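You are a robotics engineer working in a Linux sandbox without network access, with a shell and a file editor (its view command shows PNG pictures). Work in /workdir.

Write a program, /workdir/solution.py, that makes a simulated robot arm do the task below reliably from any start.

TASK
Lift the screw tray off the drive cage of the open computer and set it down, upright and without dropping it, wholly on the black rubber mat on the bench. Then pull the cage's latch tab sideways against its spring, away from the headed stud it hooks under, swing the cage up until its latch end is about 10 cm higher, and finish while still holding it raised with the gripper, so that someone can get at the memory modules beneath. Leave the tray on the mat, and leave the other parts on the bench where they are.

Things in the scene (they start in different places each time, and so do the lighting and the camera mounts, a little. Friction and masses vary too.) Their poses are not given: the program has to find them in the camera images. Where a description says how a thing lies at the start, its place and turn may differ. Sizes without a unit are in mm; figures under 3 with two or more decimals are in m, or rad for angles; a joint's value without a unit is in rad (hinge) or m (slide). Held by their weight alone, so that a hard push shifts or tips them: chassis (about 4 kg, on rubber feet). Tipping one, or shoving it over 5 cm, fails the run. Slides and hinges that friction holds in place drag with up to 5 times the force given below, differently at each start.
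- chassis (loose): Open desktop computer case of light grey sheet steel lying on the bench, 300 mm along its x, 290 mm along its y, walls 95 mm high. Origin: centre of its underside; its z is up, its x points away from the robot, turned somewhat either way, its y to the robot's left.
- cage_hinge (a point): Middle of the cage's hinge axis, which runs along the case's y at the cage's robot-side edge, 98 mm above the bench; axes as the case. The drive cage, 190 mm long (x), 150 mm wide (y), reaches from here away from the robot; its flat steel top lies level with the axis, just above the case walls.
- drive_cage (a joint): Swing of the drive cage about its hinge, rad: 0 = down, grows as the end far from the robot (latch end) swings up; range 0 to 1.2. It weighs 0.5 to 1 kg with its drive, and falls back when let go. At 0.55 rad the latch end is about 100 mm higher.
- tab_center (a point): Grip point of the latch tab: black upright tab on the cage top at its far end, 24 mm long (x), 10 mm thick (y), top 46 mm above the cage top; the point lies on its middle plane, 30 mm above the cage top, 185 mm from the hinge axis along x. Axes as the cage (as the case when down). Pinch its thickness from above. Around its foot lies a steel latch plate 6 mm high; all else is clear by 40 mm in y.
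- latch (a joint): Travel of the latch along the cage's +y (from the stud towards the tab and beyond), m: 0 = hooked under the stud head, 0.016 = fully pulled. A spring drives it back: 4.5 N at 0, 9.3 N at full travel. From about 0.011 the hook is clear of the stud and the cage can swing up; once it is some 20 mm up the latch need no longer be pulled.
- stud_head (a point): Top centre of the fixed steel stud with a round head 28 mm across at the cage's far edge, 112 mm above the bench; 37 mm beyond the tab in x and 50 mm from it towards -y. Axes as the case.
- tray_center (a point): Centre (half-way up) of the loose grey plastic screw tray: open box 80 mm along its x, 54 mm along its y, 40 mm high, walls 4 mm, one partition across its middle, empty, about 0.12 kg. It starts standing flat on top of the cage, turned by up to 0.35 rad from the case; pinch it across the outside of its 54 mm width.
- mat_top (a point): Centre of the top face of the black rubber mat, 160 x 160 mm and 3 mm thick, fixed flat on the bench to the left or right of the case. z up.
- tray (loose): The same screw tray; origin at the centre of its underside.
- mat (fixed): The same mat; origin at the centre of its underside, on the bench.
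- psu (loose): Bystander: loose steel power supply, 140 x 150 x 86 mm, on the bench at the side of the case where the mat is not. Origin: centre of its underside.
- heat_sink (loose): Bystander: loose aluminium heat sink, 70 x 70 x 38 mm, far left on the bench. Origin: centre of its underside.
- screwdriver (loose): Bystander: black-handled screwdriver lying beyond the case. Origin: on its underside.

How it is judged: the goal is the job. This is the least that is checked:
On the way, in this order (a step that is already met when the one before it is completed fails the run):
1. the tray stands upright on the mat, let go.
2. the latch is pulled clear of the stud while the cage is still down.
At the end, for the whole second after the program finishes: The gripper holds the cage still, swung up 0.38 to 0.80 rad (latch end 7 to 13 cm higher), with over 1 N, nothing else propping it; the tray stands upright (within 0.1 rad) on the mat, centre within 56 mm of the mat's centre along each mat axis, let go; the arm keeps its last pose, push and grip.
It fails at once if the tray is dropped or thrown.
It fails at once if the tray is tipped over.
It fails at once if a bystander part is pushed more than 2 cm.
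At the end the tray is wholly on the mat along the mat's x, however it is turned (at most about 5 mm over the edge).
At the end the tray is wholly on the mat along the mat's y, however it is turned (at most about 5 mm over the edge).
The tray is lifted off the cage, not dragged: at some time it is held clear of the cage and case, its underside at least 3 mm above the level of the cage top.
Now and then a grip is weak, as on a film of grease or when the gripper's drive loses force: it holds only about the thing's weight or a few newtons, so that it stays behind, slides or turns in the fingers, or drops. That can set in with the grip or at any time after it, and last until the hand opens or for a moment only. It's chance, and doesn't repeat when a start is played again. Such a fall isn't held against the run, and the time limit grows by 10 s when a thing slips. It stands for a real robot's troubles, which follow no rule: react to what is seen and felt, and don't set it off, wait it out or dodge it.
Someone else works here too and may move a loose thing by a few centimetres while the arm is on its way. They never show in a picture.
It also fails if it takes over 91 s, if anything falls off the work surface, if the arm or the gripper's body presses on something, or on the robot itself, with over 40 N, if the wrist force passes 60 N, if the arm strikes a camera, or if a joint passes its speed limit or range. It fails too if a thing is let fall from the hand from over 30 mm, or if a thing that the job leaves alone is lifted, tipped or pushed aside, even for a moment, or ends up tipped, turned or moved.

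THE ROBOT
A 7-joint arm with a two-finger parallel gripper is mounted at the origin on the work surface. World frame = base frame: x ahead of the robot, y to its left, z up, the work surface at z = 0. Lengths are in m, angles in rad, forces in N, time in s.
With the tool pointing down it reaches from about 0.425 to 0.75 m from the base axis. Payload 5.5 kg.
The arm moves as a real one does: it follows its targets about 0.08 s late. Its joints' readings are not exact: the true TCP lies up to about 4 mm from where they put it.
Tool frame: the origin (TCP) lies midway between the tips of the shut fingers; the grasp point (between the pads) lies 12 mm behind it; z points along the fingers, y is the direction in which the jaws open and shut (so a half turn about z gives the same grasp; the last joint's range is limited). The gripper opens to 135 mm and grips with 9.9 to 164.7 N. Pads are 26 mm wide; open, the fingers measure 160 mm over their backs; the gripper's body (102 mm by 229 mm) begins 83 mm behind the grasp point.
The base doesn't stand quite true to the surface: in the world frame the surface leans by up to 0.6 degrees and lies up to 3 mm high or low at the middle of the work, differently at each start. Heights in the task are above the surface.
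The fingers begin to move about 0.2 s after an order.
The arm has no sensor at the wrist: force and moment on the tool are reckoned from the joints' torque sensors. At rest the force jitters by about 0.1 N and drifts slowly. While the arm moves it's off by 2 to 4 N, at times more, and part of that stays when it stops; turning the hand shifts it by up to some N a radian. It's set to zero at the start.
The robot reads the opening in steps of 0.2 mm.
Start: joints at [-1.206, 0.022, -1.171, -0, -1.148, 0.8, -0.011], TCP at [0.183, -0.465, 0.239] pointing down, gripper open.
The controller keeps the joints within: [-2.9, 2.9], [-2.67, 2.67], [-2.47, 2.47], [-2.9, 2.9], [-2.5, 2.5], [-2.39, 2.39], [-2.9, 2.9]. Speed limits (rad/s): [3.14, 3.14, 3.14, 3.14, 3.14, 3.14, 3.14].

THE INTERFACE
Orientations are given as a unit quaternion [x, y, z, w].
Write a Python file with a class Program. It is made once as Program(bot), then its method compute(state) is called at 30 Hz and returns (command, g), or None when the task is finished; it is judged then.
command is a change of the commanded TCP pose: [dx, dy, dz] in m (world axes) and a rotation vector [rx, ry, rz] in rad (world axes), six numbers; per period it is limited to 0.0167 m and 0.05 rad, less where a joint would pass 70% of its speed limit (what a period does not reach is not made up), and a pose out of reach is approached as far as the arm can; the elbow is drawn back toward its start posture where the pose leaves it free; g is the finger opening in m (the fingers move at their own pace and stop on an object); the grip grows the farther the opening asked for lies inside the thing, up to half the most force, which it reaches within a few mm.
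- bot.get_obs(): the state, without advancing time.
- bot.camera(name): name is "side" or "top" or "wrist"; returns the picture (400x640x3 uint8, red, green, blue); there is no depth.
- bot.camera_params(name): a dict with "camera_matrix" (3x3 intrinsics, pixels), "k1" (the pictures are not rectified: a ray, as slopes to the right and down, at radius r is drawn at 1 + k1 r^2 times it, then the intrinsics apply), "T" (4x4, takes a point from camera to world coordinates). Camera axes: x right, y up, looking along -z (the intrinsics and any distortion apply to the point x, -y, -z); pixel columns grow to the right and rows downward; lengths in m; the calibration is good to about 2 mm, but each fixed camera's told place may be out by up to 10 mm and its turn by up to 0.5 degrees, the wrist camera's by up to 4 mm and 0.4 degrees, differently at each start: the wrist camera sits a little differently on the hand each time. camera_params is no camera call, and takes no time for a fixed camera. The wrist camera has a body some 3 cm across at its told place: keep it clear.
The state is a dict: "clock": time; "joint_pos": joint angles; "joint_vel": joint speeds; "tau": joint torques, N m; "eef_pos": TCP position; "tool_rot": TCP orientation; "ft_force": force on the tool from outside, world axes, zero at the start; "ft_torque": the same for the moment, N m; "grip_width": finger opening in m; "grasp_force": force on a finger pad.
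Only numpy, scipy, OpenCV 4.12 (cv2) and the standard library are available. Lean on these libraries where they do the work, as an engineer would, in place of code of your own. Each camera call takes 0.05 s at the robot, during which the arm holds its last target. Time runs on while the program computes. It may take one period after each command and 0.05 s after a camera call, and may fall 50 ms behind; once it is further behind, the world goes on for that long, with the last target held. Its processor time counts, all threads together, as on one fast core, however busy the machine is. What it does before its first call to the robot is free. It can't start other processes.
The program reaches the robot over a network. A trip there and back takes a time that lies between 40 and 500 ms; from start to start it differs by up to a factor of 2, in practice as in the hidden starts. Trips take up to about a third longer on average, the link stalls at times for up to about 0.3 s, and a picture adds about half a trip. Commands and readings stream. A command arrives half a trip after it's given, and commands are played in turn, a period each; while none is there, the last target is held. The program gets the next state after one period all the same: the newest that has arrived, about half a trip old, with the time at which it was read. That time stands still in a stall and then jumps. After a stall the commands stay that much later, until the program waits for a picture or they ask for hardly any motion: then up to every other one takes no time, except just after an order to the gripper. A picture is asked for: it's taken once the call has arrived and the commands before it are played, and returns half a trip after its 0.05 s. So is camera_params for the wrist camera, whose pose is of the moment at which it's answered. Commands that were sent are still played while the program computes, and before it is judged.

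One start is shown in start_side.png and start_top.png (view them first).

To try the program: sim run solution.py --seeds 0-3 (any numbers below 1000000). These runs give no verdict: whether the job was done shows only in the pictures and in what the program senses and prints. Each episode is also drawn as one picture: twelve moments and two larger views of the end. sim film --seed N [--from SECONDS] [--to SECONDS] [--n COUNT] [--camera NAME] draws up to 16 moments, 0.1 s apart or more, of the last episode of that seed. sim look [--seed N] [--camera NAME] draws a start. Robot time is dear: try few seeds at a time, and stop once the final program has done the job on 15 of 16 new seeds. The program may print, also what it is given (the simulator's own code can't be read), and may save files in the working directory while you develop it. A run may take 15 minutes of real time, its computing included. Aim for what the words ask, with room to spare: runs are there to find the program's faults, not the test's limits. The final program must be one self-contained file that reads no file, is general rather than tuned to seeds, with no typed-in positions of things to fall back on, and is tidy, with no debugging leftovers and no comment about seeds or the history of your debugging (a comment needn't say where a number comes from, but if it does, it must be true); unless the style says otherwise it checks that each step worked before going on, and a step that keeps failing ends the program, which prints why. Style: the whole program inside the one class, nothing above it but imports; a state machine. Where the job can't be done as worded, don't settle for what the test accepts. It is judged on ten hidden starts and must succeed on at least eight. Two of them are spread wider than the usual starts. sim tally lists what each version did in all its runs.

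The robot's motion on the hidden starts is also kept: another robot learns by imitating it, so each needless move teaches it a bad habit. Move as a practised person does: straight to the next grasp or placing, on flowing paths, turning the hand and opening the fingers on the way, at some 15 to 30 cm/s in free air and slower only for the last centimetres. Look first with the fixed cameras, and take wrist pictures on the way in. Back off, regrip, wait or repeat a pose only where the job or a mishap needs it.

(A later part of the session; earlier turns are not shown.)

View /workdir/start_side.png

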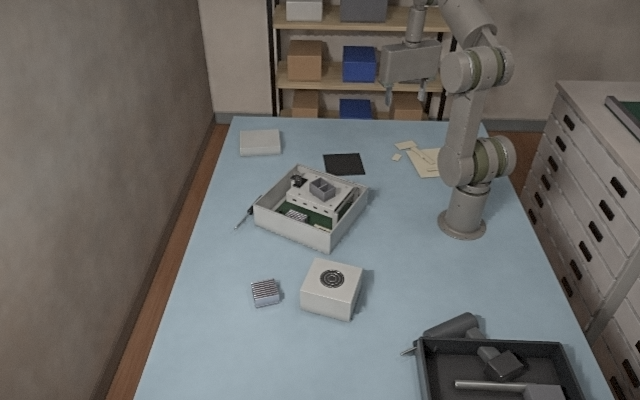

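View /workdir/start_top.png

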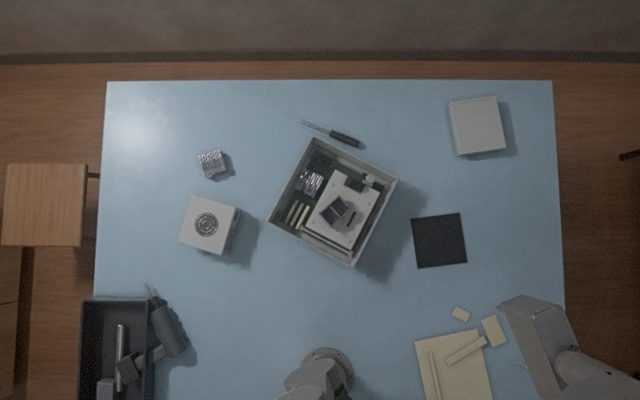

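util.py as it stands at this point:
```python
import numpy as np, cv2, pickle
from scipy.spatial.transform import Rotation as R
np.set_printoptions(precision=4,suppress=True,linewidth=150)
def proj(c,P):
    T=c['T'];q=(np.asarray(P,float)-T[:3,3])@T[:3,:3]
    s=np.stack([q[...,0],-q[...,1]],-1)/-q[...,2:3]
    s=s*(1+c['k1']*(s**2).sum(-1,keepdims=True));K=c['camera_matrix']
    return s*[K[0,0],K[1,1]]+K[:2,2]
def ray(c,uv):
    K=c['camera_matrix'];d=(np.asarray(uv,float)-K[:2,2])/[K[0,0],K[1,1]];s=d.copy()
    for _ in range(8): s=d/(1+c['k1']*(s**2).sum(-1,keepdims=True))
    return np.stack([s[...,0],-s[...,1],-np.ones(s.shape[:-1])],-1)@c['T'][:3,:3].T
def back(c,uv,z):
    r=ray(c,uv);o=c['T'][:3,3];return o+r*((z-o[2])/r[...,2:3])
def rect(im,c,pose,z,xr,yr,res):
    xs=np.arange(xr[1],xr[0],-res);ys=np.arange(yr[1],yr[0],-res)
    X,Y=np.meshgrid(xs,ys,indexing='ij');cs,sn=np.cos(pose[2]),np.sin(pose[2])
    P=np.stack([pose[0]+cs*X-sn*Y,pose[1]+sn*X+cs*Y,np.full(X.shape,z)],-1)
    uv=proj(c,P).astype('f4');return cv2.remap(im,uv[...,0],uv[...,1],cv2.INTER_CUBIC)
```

```bash
cd /workdir; cat > solution.py <<'E'
import cv2
import numpy as np
from scipy.ndimage import gaussian_filter1d
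from scipy.optimize import least_squares
from scipy.spatial.transform import Rotation


class Program:
    """Moves the screw tray to the mat, unlatches the drive cage and holds it raised.

    A state machine: each state is a generator that yields one command per period
    and returns the name of the next state.

    Things are found by fitting edge models to the pictures. The pose of a model is
    [x, y, z, yaw, pitch, roll, swing, latch]; the last two move its jointed parts.
    The case's model has its origin at the cage hinge, the tray's at the centre of
    its underside and the mat's at the centre of its top.
    """

    PERIOD = 1 / 30
    MAX_TRIES = 4
    X, Y, Z, YAW, PITCH, ROLL, SWING, LATCH = range(8)

    CAGE_HEIGHT = 0.098
    MAT_HEIGHT = 0.003
    TRAY_HEIGHT = 0.040
    TRAY_WIDTH = 0.054
    TAB_THICKNESS = 0.010
    TAB_TOP = 0.046
    TAB_GRIP = np.array([0.185, 0.020, 0.016])  # fingertips on the tab, cage axes
    TRAY_GRIP = 0.017                           # fingertips above the tray's underside
    SQUEEZE = 0.008                             # opening asked for inside a held thing

    LATCH_PULL = 0.0138
    LATCH_CLEAR = 0.0123
    LATCH_EASED = 0.008
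    RAISED = 0.56

    SPEED = 0.28
    ACCELERATION = 0.8
    TURN_RATE = 1.3

    def __init__(self, bot):
        cv2.setNumThreads(1)
        self.bot = bot
        self.case_model = self._case_model()
        self.tray_model = self._tray_model()
        self.mat_model = self._model(0.008, self._rectangle(-0.08, 0.08, -0.08, 0.08, 0, -1))
        self.obs = bot.get_obs()
        self.pos = np.array(self.obs["eef_pos"], float)  # commanded pose
        self.rot = Rotation.from_quat(self.obs["tool_rot"])
        self.opening = self.obs["grip_width"]
        self.tries = {}
        self.state = "survey"
        self.steps = self._survey()

    def compute(self, state):
        self.obs = state
        while self.state not in ("done", "failed"):
            try:
                return next(self.steps), self.opening
            except StopIteration as end:
                self.state = end.value
                if self.state not in ("done", "failed"):
                    self.steps = getattr(self, "_" + self.state)()
        return None

    # ------------------------------------------------------------ edge models

    @staticmethod
    def _outline(corners, contrast, part=0, closed=True):
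        """Edges through corners. contrast: +1 brighter on the left, -1 darker, 0 either.
        part: 0 fixed, 1 swings with the cage, 2 also slides with the latch."""
        corners = np.array(corners, float)
        ends = np.roll(corners, -1, 0) if closed else corners[1:]
        return [(a, b, contrast, part, False) for a, b in zip(corners, ends)]

    def _rectangle(self, x0, x1, y0, y1, z, contrast, part=0):
        return self._outline([(x0, y0, z), (x1, y0, z), (x1, y1, z), (x0, y1, z)], contrast, part)

    @staticmethod
    def _model(spacing, edges):
        """Samples edges into points. A foot edge shows only from outside its wall."""
        rows = []
        for a, b, contrast, part, foot in edges:
            length = np.linalg.norm(b - a)
            n = max(1, round(length / spacing))
            for u in (np.arange(n) + 0.5) / n:
                rows.append((a + u * (b - a), (b - a) / length, contrast, part, foot))
        keys = ("point", "tangent", "contrast", "part", "foot")
        return {key: np.array(column) for key, column in zip(keys, zip(*rows))}

    def _case_model(self):
        turn = np.linspace(0, 2 * np.pi, 16, endpoint=False)
        stud = np.c_[0.222 + 0.014 * np.cos(turn), -0.030 + 0.014 * np.sin(turn), np.full(16, 0.014)]
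        cage = [(0.2, 0.05, 0), (0.2, 0.075, 0), (0.01, 0.075, 0), (0.01, -0.075, 0),
                (0.2, -0.075, 0), (0.2, -0.048, 0)]
        plate = [(0.2, 0.032, 0.006), (0.17, 0.032, 0.006), (0.17, -0.026, 0.006), (0.2, -0.026, 0.006)]
        return self._model(0.005,
                           self._rectangle(-0.035, 0.265, -0.105, 0.185, -0.003, 0)[:]
                           + self._rectangle(-0.030, 0.260, -0.100, 0.180, -0.003, -1)
                           + self._outline(stud, 1)
                           + self._outline(cage, 1, part=1, closed=False)
                           + self._rectangle(0.065, 0.115, 0.0305, 0.0395, 0, -1, part=1)
                           + self._rectangle(0.065, 0.115, -0.0395, -0.0305, 0, -1, part=1)
                           + self._outline(plate, -1, part=2, closed=False))

    def _tray_model(self):
        top = self.TRAY_HEIGHT
        feet = [edge[:4] + (True,) for edge in self._rectangle(-0.04, 0.04, -0.027, 0.027, 0, 0)]
        return self._model(0.003,
                           self._rectangle(-0.04, 0.04, -0.027, 0.027, top, 0)
                           + self._rectangle(-0.036, -0.002, -0.023, 0.023, top, -1)
                           + self._rectangle(0.002, 0.036, -0.023, 0.023, top, -1)
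                           + feet)

    def _turn(self, pose):
        return Rotation.from_euler("ZYX", pose[self.YAW:self.SWING])

    def _place(self, pose, points, part):
        """World positions of model points."""
        points = np.array(points, float)
        points[..., 1] += (part == 2) * pose[self.LATCH]
        swung = Rotation.from_rotvec([0, -pose[self.SWING], 0]).apply(points)
        points = np.where(np.asarray(part)[..., None] > 0, swung, points)
        return self._turn(pose).apply(points) + pose[:3]

    # ----------------------------------------------------------------- vision

    @staticmethod
    def _project(view, points):
        local = (points - view["T"][:3, 3]) @ view["T"][:3, :3]
        slope = local[..., :2] * [1, -1] / np.maximum(-local[..., 2:], 1e-3)
        r2 = np.minimum((slope ** 2).sum(-1, keepdims=True), 3.0)
        matrix = view["camera_matrix"]
        return slope * (1 + view["k1"] * r2) * np.diag(matrix)[:2] + matrix[:2, 2]

    @staticmethod
    def _sample(image, pixels):
        return cv2.remap(image, pixels.astype(np.float32), None, cv2.INTER_LINEAR)

    def _tool_frame(self):
        frame = np.eye(4)
        frame[:3, :3] = Rotation.from_quat(self.obs["tool_rot"]).as_matrix()
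        frame[:3, 3] = self.obs["eef_pos"]
        return frame

    def _view(self, picture, params, tool=None, opening=0.0):
        """A picture as log brightness, with its camera and a mask of usable pixels."""
        grey = cv2.cvtColor(picture, cv2.COLOR_RGB2GRAY).astype(np.float32)
        view = dict(params, light=np.log(cv2.GaussianBlur(grey, (0, 0), 0.6) + 20))
        usable = np.zeros(grey.shape, np.float32)
        usable[3:-3, 3:-3] = 1
        if tool is not None:
            half = opening / 2
            boxes = [[(x, y, -0.095) for x in (0.026, -0.1) for y in (-0.13, 0, 0.13)]]
            for side in (-1, 1):
                boxes.append([(x, side * y, z) for x in (-0.016, 0.016)
                              for y, z in ((half - 0.002, 0.002), (half + 0.013, 0.002),
                                           (half - 0.002, -0.095), (half + 0.021, -0.095))])
                boxes.append([(x, side * y, z) for x in (-0.02, 0.022)
                              for y in (half, half + 0.07) for z in (-0.078, -0.095)])
            for box in boxes:
                pixels = self._project(view, np.array(box) @ tool[:3, :3].T + tool[:3, 3])
                cv2.fillConvexPoly(usable, cv2.convexHull(pixels.round().astype(np.int32)), 0)
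        view["usable"] = usable
        return view

    def _search(self, view, model, level, guess, reach, turn, cell):
        """Best pose near guess, by matching the model's edges about the height level
        (above its origin) against the picture laid flat on that plane."""
        flat = np.abs(model["point"][:, 2] - level) < 0.02
        points, tangents = model["point"][flat, :2], model["tangent"][flat, :2]
        contrast = model["contrast"][flat]
        middle = (points.min(0) + points.max(0)) / 2
        points = points - middle
        radius = np.linalg.norm(points, axis=1).max()
        half = int(radius / cell) + 2
        centre = self._place(guess, np.r_[middle, level], 0)
        xs, ys = (c + cell * np.arange(-n, n + 1)
                  for c, n in zip(centre, (np.array(reach) / cell).astype(int) + half))
        grid = np.stack(np.broadcast_arrays(xs[:, None], ys[None, :], centre[2]), -1)
        pixels = self._project(view, grid)
        light = cv2.GaussianBlur(self._sample(view["light"], pixels), (0, 0), 0.8)
        gradient = np.stack(np.gradient(light), -1)
        gradient /= np.sqrt((gradient ** 2).sum(-1, keepdims=True) + 0.05 ** 2)
        gradient *= cv2.erode(self._sample(view["usable"], pixels), np.ones((5, 5)))[..., None]
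        gx, gy = gradient[..., 0], gradient[..., 1]
        field = np.dstack([gx, gy, gx * gx - gy * gy, 2 * gx * gy]).astype(np.float32)

        best_score, best = -np.inf, None
        count = 2 * int(np.ceil(turn * radius / (2.2 * cell))) + 1
        for yaw in guess[self.YAW] + np.linspace(-turn, turn, count):
            spin = Rotation.from_euler("z", yaw).as_matrix()[:2, :2]
            cells = np.round(points @ spin.T / cell).astype(int) + half
            ty, nx = (tangents @ spin.T * [1, -1]).T
            weights = np.c_[contrast * nx, contrast * ty,
                            (contrast == 0) * (nx * nx - ty * ty), (contrast == 0) * 2 * nx * ty]
            template = np.zeros((2 * half + 1, 2 * half + 1, 4), np.float32)
            np.add.at(template, tuple(cells.T), weights)
            _, score, _, (column, row) = cv2.minMaxLoc(cv2.matchTemplate(field, template, cv2.TM_CCORR))
            if score > best_score:
                best_score, best = score, guess.copy()
                best[:2] = np.array([xs[row + half], ys[column + half]]) - spin @ middle
                best[self.YAW] = yaw
        return best

    def _match(self, view, model, pose, window):
        """Looks across each visible model edge for the picture's edge, window pixels
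        either way. Returns which points show, which were found, where, and the normals."""
        world = self._place(pose, model["point"], model["part"])
        ahead = self._place(pose, model["point"] + 1e-3 * model["tangent"], model["part"])
        pixels = self._project(view, world)
        along = self._project(view, ahead) - pixels
        normals = along[:, ::-1] * [1, -1] / (np.linalg.norm(along, axis=1, keepdims=True) + 1e-9)
        outward = np.cross(ahead - world, [0, 0, 1]) * 1e3
        facing = (outward * (view["T"][:3, 3] - world)).sum(1) > 0.015
        offsets = np.arange(-window - 1, window + 1.1, 0.5)
        lines = pixels[:, None] + offsets[None, :, None] * normals[:, None]
        shown = (self._sample(view["usable"], lines).min(1) > 0.9) & (facing | ~model["foot"])

        light = self._sample(view["light"], lines)
        slope = light[:, 2:] - light[:, :-2]
        sign = model["contrast"][:, None]
        slope = np.where(sign == 0, np.abs(slope), sign * slope)
        before, middle, after = slope[:, :-2], slope[:, 1:-1], slope[:, 2:]
        offsets = offsets[2:-2]
        peaks = (middle >= before) & (middle > after) & (middle > 0.02)
        merit = peaks * np.sqrt(np.abs(middle)) * np.exp(-0.5 * (offsets / window) ** 2)
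        pick = np.arange(len(merit)), merit.argmax(1)
        bend = np.minimum(before[pick] - 2 * middle[pick] + after[pick], -1e-9)
        shift = offsets[pick[1]] + 0.25 * np.clip((before[pick] - after[pick]) / bend, -1, 1)
        return shown, shown & peaks[pick], shift, pixels + shift[:, None] * normals, normals

    def _fit(self, view, model, start, spread, windows=(5, 3, 2)):
        """Refines a pose; spread says how far each coordinate may be off (0: not at all).
        Returns the pose and the share of visible edge points that agree with it."""
        pose, spread = start.copy(), np.array(spread, float)
        free = spread > 0
        for window in windows:
            _, found, _, targets, normals = self._match(view, model, pose, window)
            if found.sum() < 20:
                return pose, 0.0
            points, part = model["point"][found], model["part"][found]

            def misfit(scaled):
                pose[free] = start[free] + scaled * spread[free]
                error = self._project(view, self._place(pose, points, part)) - targets[found]
                return np.r_[(error * normals[found]).sum(1), 0.5 * scaled]

            result = least_squares(misfit, (pose - start)[free] / spread[free],
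                                   loss="cauchy", f_scale=window / 4, max_nfev=6)
            misfit(result.x)
        shown, found, shift, _, _ = self._match(view, model, pose, 2)
        return pose, (found & (np.abs(shift) < 1)).sum() / max(shown.sum(), 60)
E
cat >> util.py <<'E'
import importlib,time
class FakeBot:
    def get_obs(s): return dict(eef_pos=np.zeros(3),tool_rot=[0,0,0,1],grip_width=.1)
def prog():
    import solution
    solution.Program._survey=lambda s:None
    return solution.Program(FakeBot())
def tool(st):
    T=np.eye(4);T[:3,:3]=R.from_quat(st['tool_rot']).as_matrix();T[:3,3]=st['eef_pos'];return T
def draw(P,im,view,items,f=3):
    o=cv2.resize((im[...,::-1]*(0.6+0.4*view['usable'][...,None])).astype('u1'),None,fx=f,fy=f,interpolation=cv2.INTER_CUBIC)
    for m,q in items:
        sh,fo,s,_,_=P._match(view,m,q,2)
        px=P._project(view,P._place(q,m['point'],m['part']))
        for p,a,b in zip(px,sh,fo&(abs(s)<1)):
            if a: cv2.circle(o,tuple(((p+.5)*f-.5).round().astype(int).tolist()),1,(0,255,0) if b else (0,0,255),-1)
    return o
E
cat > t1.py <<'E'
from util import *
P=prog();d,l=pickle.load(open('data/p1.pkl','rb'))
v=P._view(*d[0][:2]);t=time.time()
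g=np.array([.42,-.04,.098,0,0,0,0,0.])
c=P._search(v,P.case_model,0,g,(.2,.3),1.0,.005);print(c,time.time()-t)
c,q=P._fit(v,P.case_model,c,[.02,.02,.01,.1,0,0,0,0],(3,2));print(c,q,time.time()-t)
g=c.copy();g[:3]=P._place(c,[.1,0,0],0)
tr=P._search(v,P.tray_model,.04,g,(.08,.08),.7,.002);print(tr,time.time()-t)
tr,q=P._fit(v,P.tray_model,tr,[.01,.01,0,.1,0,0,0,0],(2,));print(tr,q,time.time()-t)
m=P._search(v,P.mat_model,0,np.array([.47,0,.003,0,0,0,0,0]),(.22,.55),np.pi/4,.005)
m,q=P._fit(v,P.mat_model,m,[.02,.02,0,.1,0,0,0,0],(3,2));print(m,q,time.time()-t)
ims=[draw(P,d[0][0],v,[(P.case_model,c),(P.tray_model,tr),(P.mat_model,m)],6)[700:1900,1100:2800]]
res={}
for im,p,st in d[2:]:
    v=P._view(im,p,tool(st),st['grip_width']);t=time.time()
    c2=P._search(v,P.case_model,0,c,(.06,.06),.2,.004)
    c2,q=P._fit(v,P.case_model,c2,[.01,.01,.008,.05,.008,.008,0,0]);print('case',c2,q,time.time()-t)
    g=tr.copy();g[2]=c2[2]
    t2=P._search(v,P.tray_model,.04,g,(.06,.06),.4,.002)
    t2,q=P._fit(v,P.tray_model,t2,[.01,.01,.003,.1,0,0,0,0],(4,3,2));print('  tray',t2,q,time.time()-t)
    ims.append(draw(P,im,v,[(P.case_model,c2),(P.tray_model,t2)])[:,100:1800])
    for nm,M,qq in (('c',P.case_model,c2),('t',P.tray_model,t2)):
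      sh,fo,s,_,n=P._match(v,M,qq,3)
      left=np.cross([0,0,1],M['tangent'])
      sc=((P._project(v,P._place(qq,M['point']+1e-3*left,M['part']))-P._project(v,P._place(qq,M['point'],M['part'])))*n).sum(1)
      for i in np.where(fo)[0]:
        ax=int(abs(left[i,1])>.5)
        if abs(left[i,ax])>.999: res.setdefault((nm,'xy'[ax],round(M['point'][i,ax]*1e3,1),round(M['point'][i,2]*1e3)),{}).setdefault(id(im),[]).append(s[i]/sc[i]*left[i,ax])
for k in sorted(res): print(k,[(round(float(np.median(x)),1),len(x)) for x in res[k].values()])
cv2.imwrite('m.png',np.vstack([ims[0][200:1100],ims[2][:950]]));cv2.imwrite('m2.png',np.vstack([ims[3][:950],ims[4][:950]]))
E
python3 t1.py
```

View /workdir/m.png

View /workdir/m2.png

```text
[ 0.4098 -0.1069  0.098   0.1053  0.      0.      0.      0.    ] 2.012014389038086
[ 0.4092 -0.109   0.0869  0.1074  0.      0.      0.      0.    ] 0.7320359281437125 2.052729368209839
[ 0.4766 -0.1082  0.0869  0.1074  0.      0.      0.      0.    ] 2.561635971069336
[ 0.4772 -0.1088  0.0869  0.1373  0.      0.      0.      0.    ] 0.5339366515837104 2.585374116897583
[0.3744 0.2733 0.003  0.0134 0.     0.     0.     0.    ] 0.8875 3.5139999389648438
case [ 0.4132 -0.123   0.0981  0.1013  0.0082 -0.049   0.      0.    ] 0.6612903225806451 0.43260717391967773
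  tray [ 0.4824 -0.1194  0.094   0.1436  0.      0.      0.      0.    ] 0.6933962264150944 0.8004705905914307
case [ 0.4137 -0.1218  0.0916  0.1033  0.0103 -0.0246  0.      0.    ] 0.49142857142857144 0.49784302711486816
  tray [ 0.4817 -0.1199  0.0967  0.1483  0.      0.      0.      0.    ] 0.5518867924528302 0.7990119457244873
case [ 0.4121 -0.125   0.0998  0.1031  0.0197 -0.0408  0.      0.    ] 0.6042105263157894 0.40751028060913086
  tray [ 0.48   -0.1205  0.0995  0.146   0.      0.      0.      0.    ] 0.7164948453608248 0.7915425300598145
case [ 0.4135 -0.1218  0.0928  0.104   0.0122 -0.023   0.      0.    ] 0.4331395348837209 0.502417802810669
  tray [ 0.4806 -0.1154  0.101   0.1415  0.      0.      0.      0.    ] 0.6 0.8898873329162598
case [ 0.4159 -0.1245  0.0918  0.1028  0.01   -0.0014  0.      0.    ] 0.4368932038834951 0.43300533294677734
  tray [ 0.4835 -0.1253  0.082   0.1389  0.      0.      0.      0.    ] 0.7378640776699029 0.8346865177154541
('c', 'x', np.float64(-35.0), -3) [(-0.2, 56), (-1.8, 53)]
('c', 'x', np.float64(-30.0), -3) [(1.5, 56), (0.2, 56)]
('c', 'x', np.float64(10.0), 0) [(-0.2, 30), (0.0, 30), (0.0, 30)]
('c', 'x', np.float64(65.0), 0) [(1.9, 3), (3.0, 3), (0.6, 3), (-0.6, 4)]
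('c', 'x', np.float64(115.0), 0) [(0.4, 4), (3.5, 1), (-0.2, 4), (-0.4, 3), (0.0, 4)]
('c', 'x', np.float64(170.0), 6) [(0.2, 10), (0.3, 12), (-0.8, 12)]
('c', 'x', np.float64(200.0), 0) [(2.3, 5), (-2.6, 1), (3.7, 1)]
('c', 'x', np.float64(260.0), -3) [(2.7, 18), (4.9, 13)]
('c', 'x', np.float64(265.0), -3) [(-0.4, 34), (0.2, 58)]
('c', 'y', np.float64(-105.0), -3) [(-0.6, 33), (-0.0, 24), (-0.4, 32), (-0.0, 47), (-0.0, 39)]
('c', 'y', np.float64(-100.0), -3) [(0.5, 35), (0.3, 51), (1.2, 4), (1.8, 5)]
('c', 'y', np.float64(-75.0), 0) [(-0.2, 27), (-0.1, 38)]
('c', 'y', np.float64(-39.5), 0) [(0.0, 10), (1.1, 8), (-0.1, 10), (1.2, 8), (0.0, 9)]
('c', 'y', np.float64(-30.5), 0) [(-3.9, 1), (0.7, 4), (-0.5, 3), (0.7, 1)]
('c', 'y', np.float64(-26.0), 6) [(0.0, 6), (-2.7, 2), (-1.6, 4)]
('c', 'y', np.float64(30.5), 0) [(-0.0, 10), (-2.1, 10), (0.1, 10), (-2.5, 10), (-0.7, 9)]
('c', 'y', np.float64(32.0), 6) [(0.5, 6), (-1.6, 6), (0.7, 6)]
('c', 'y', np.float64(39.5), 0) [(-0.4, 10), (-2.1, 10), (0.2, 10), (-2.0, 10), (-0.0, 9)]
('c', 'y', np.float64(75.0), 0) [(1.7, 28), (0.1, 26), (1.8, 37), (0.0, 36), (1.7, 26)]
('c', 'y', np.float64(180.0), -3) [(-2.6, 1), (0.4, 2), (1.3, 2)]
('c', 'y', np.float64(185.0), -3) [(-0.1, 27), (-0.0, 33), (0.5, 53), (-0.0, 48), (-0.2, 40)]
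('t', 'x', np.float64(-40.0), 0) [(-1.3, 18), (0.9, 18)]
('t', 'x', np.float64(-40.0), 40) [(0.1, 18), (0.3, 18), (0.6, 18)]
('t', 'x', np.float64(-36.0), 40) [(0.4, 15), (-0.1, 15), (-0.0, 5)]
('t', 'x', np.float64(-2.0), 40) [(-2.5, 15), (-2.6, 12), (-0.2, 15), (0.2, 14)]
('t', 'x', np.float64(2.0), 40) [(-0.7, 15), (-1.4, 15), (2.0, 2), (0.7, 6), (-0.0, 14)]
('t', 'x', np.float64(36.0), 40) [(0.4, 15), (-0.1, 15), (-0.1, 15), (-0.5, 14), (-0.5, 6)]
('t', 'x', np.float64(40.0), 40) [(-3.5, 17), (0.1, 6), (0.1, 3), (-1.4, 7), (0.1, 18)]
('t', 'y', np.float64(-27.0), 40) [(-0.3, 23), (-0.7, 26), (-0.1, 27), (-0.2, 23), (0.2, 15)]
('t', 'y', np.float64(-23.0), 40) [(0.5, 18), (-0.1, 22), (-0.2, 22), (0.4, 18), (-0.2, 12)]
('t', 'y', np.float64(23.0), 40) [(-0.0, 22), (0.0, 22), (-0.1, 22), (-0.0, 20), (-0.8, 4)]
('t', 'y', np.float64(27.0), 40) [(-0.0, 15), (1.2, 27), (0.5, 27), (0.4, 18), (-0.1, 14)]
```

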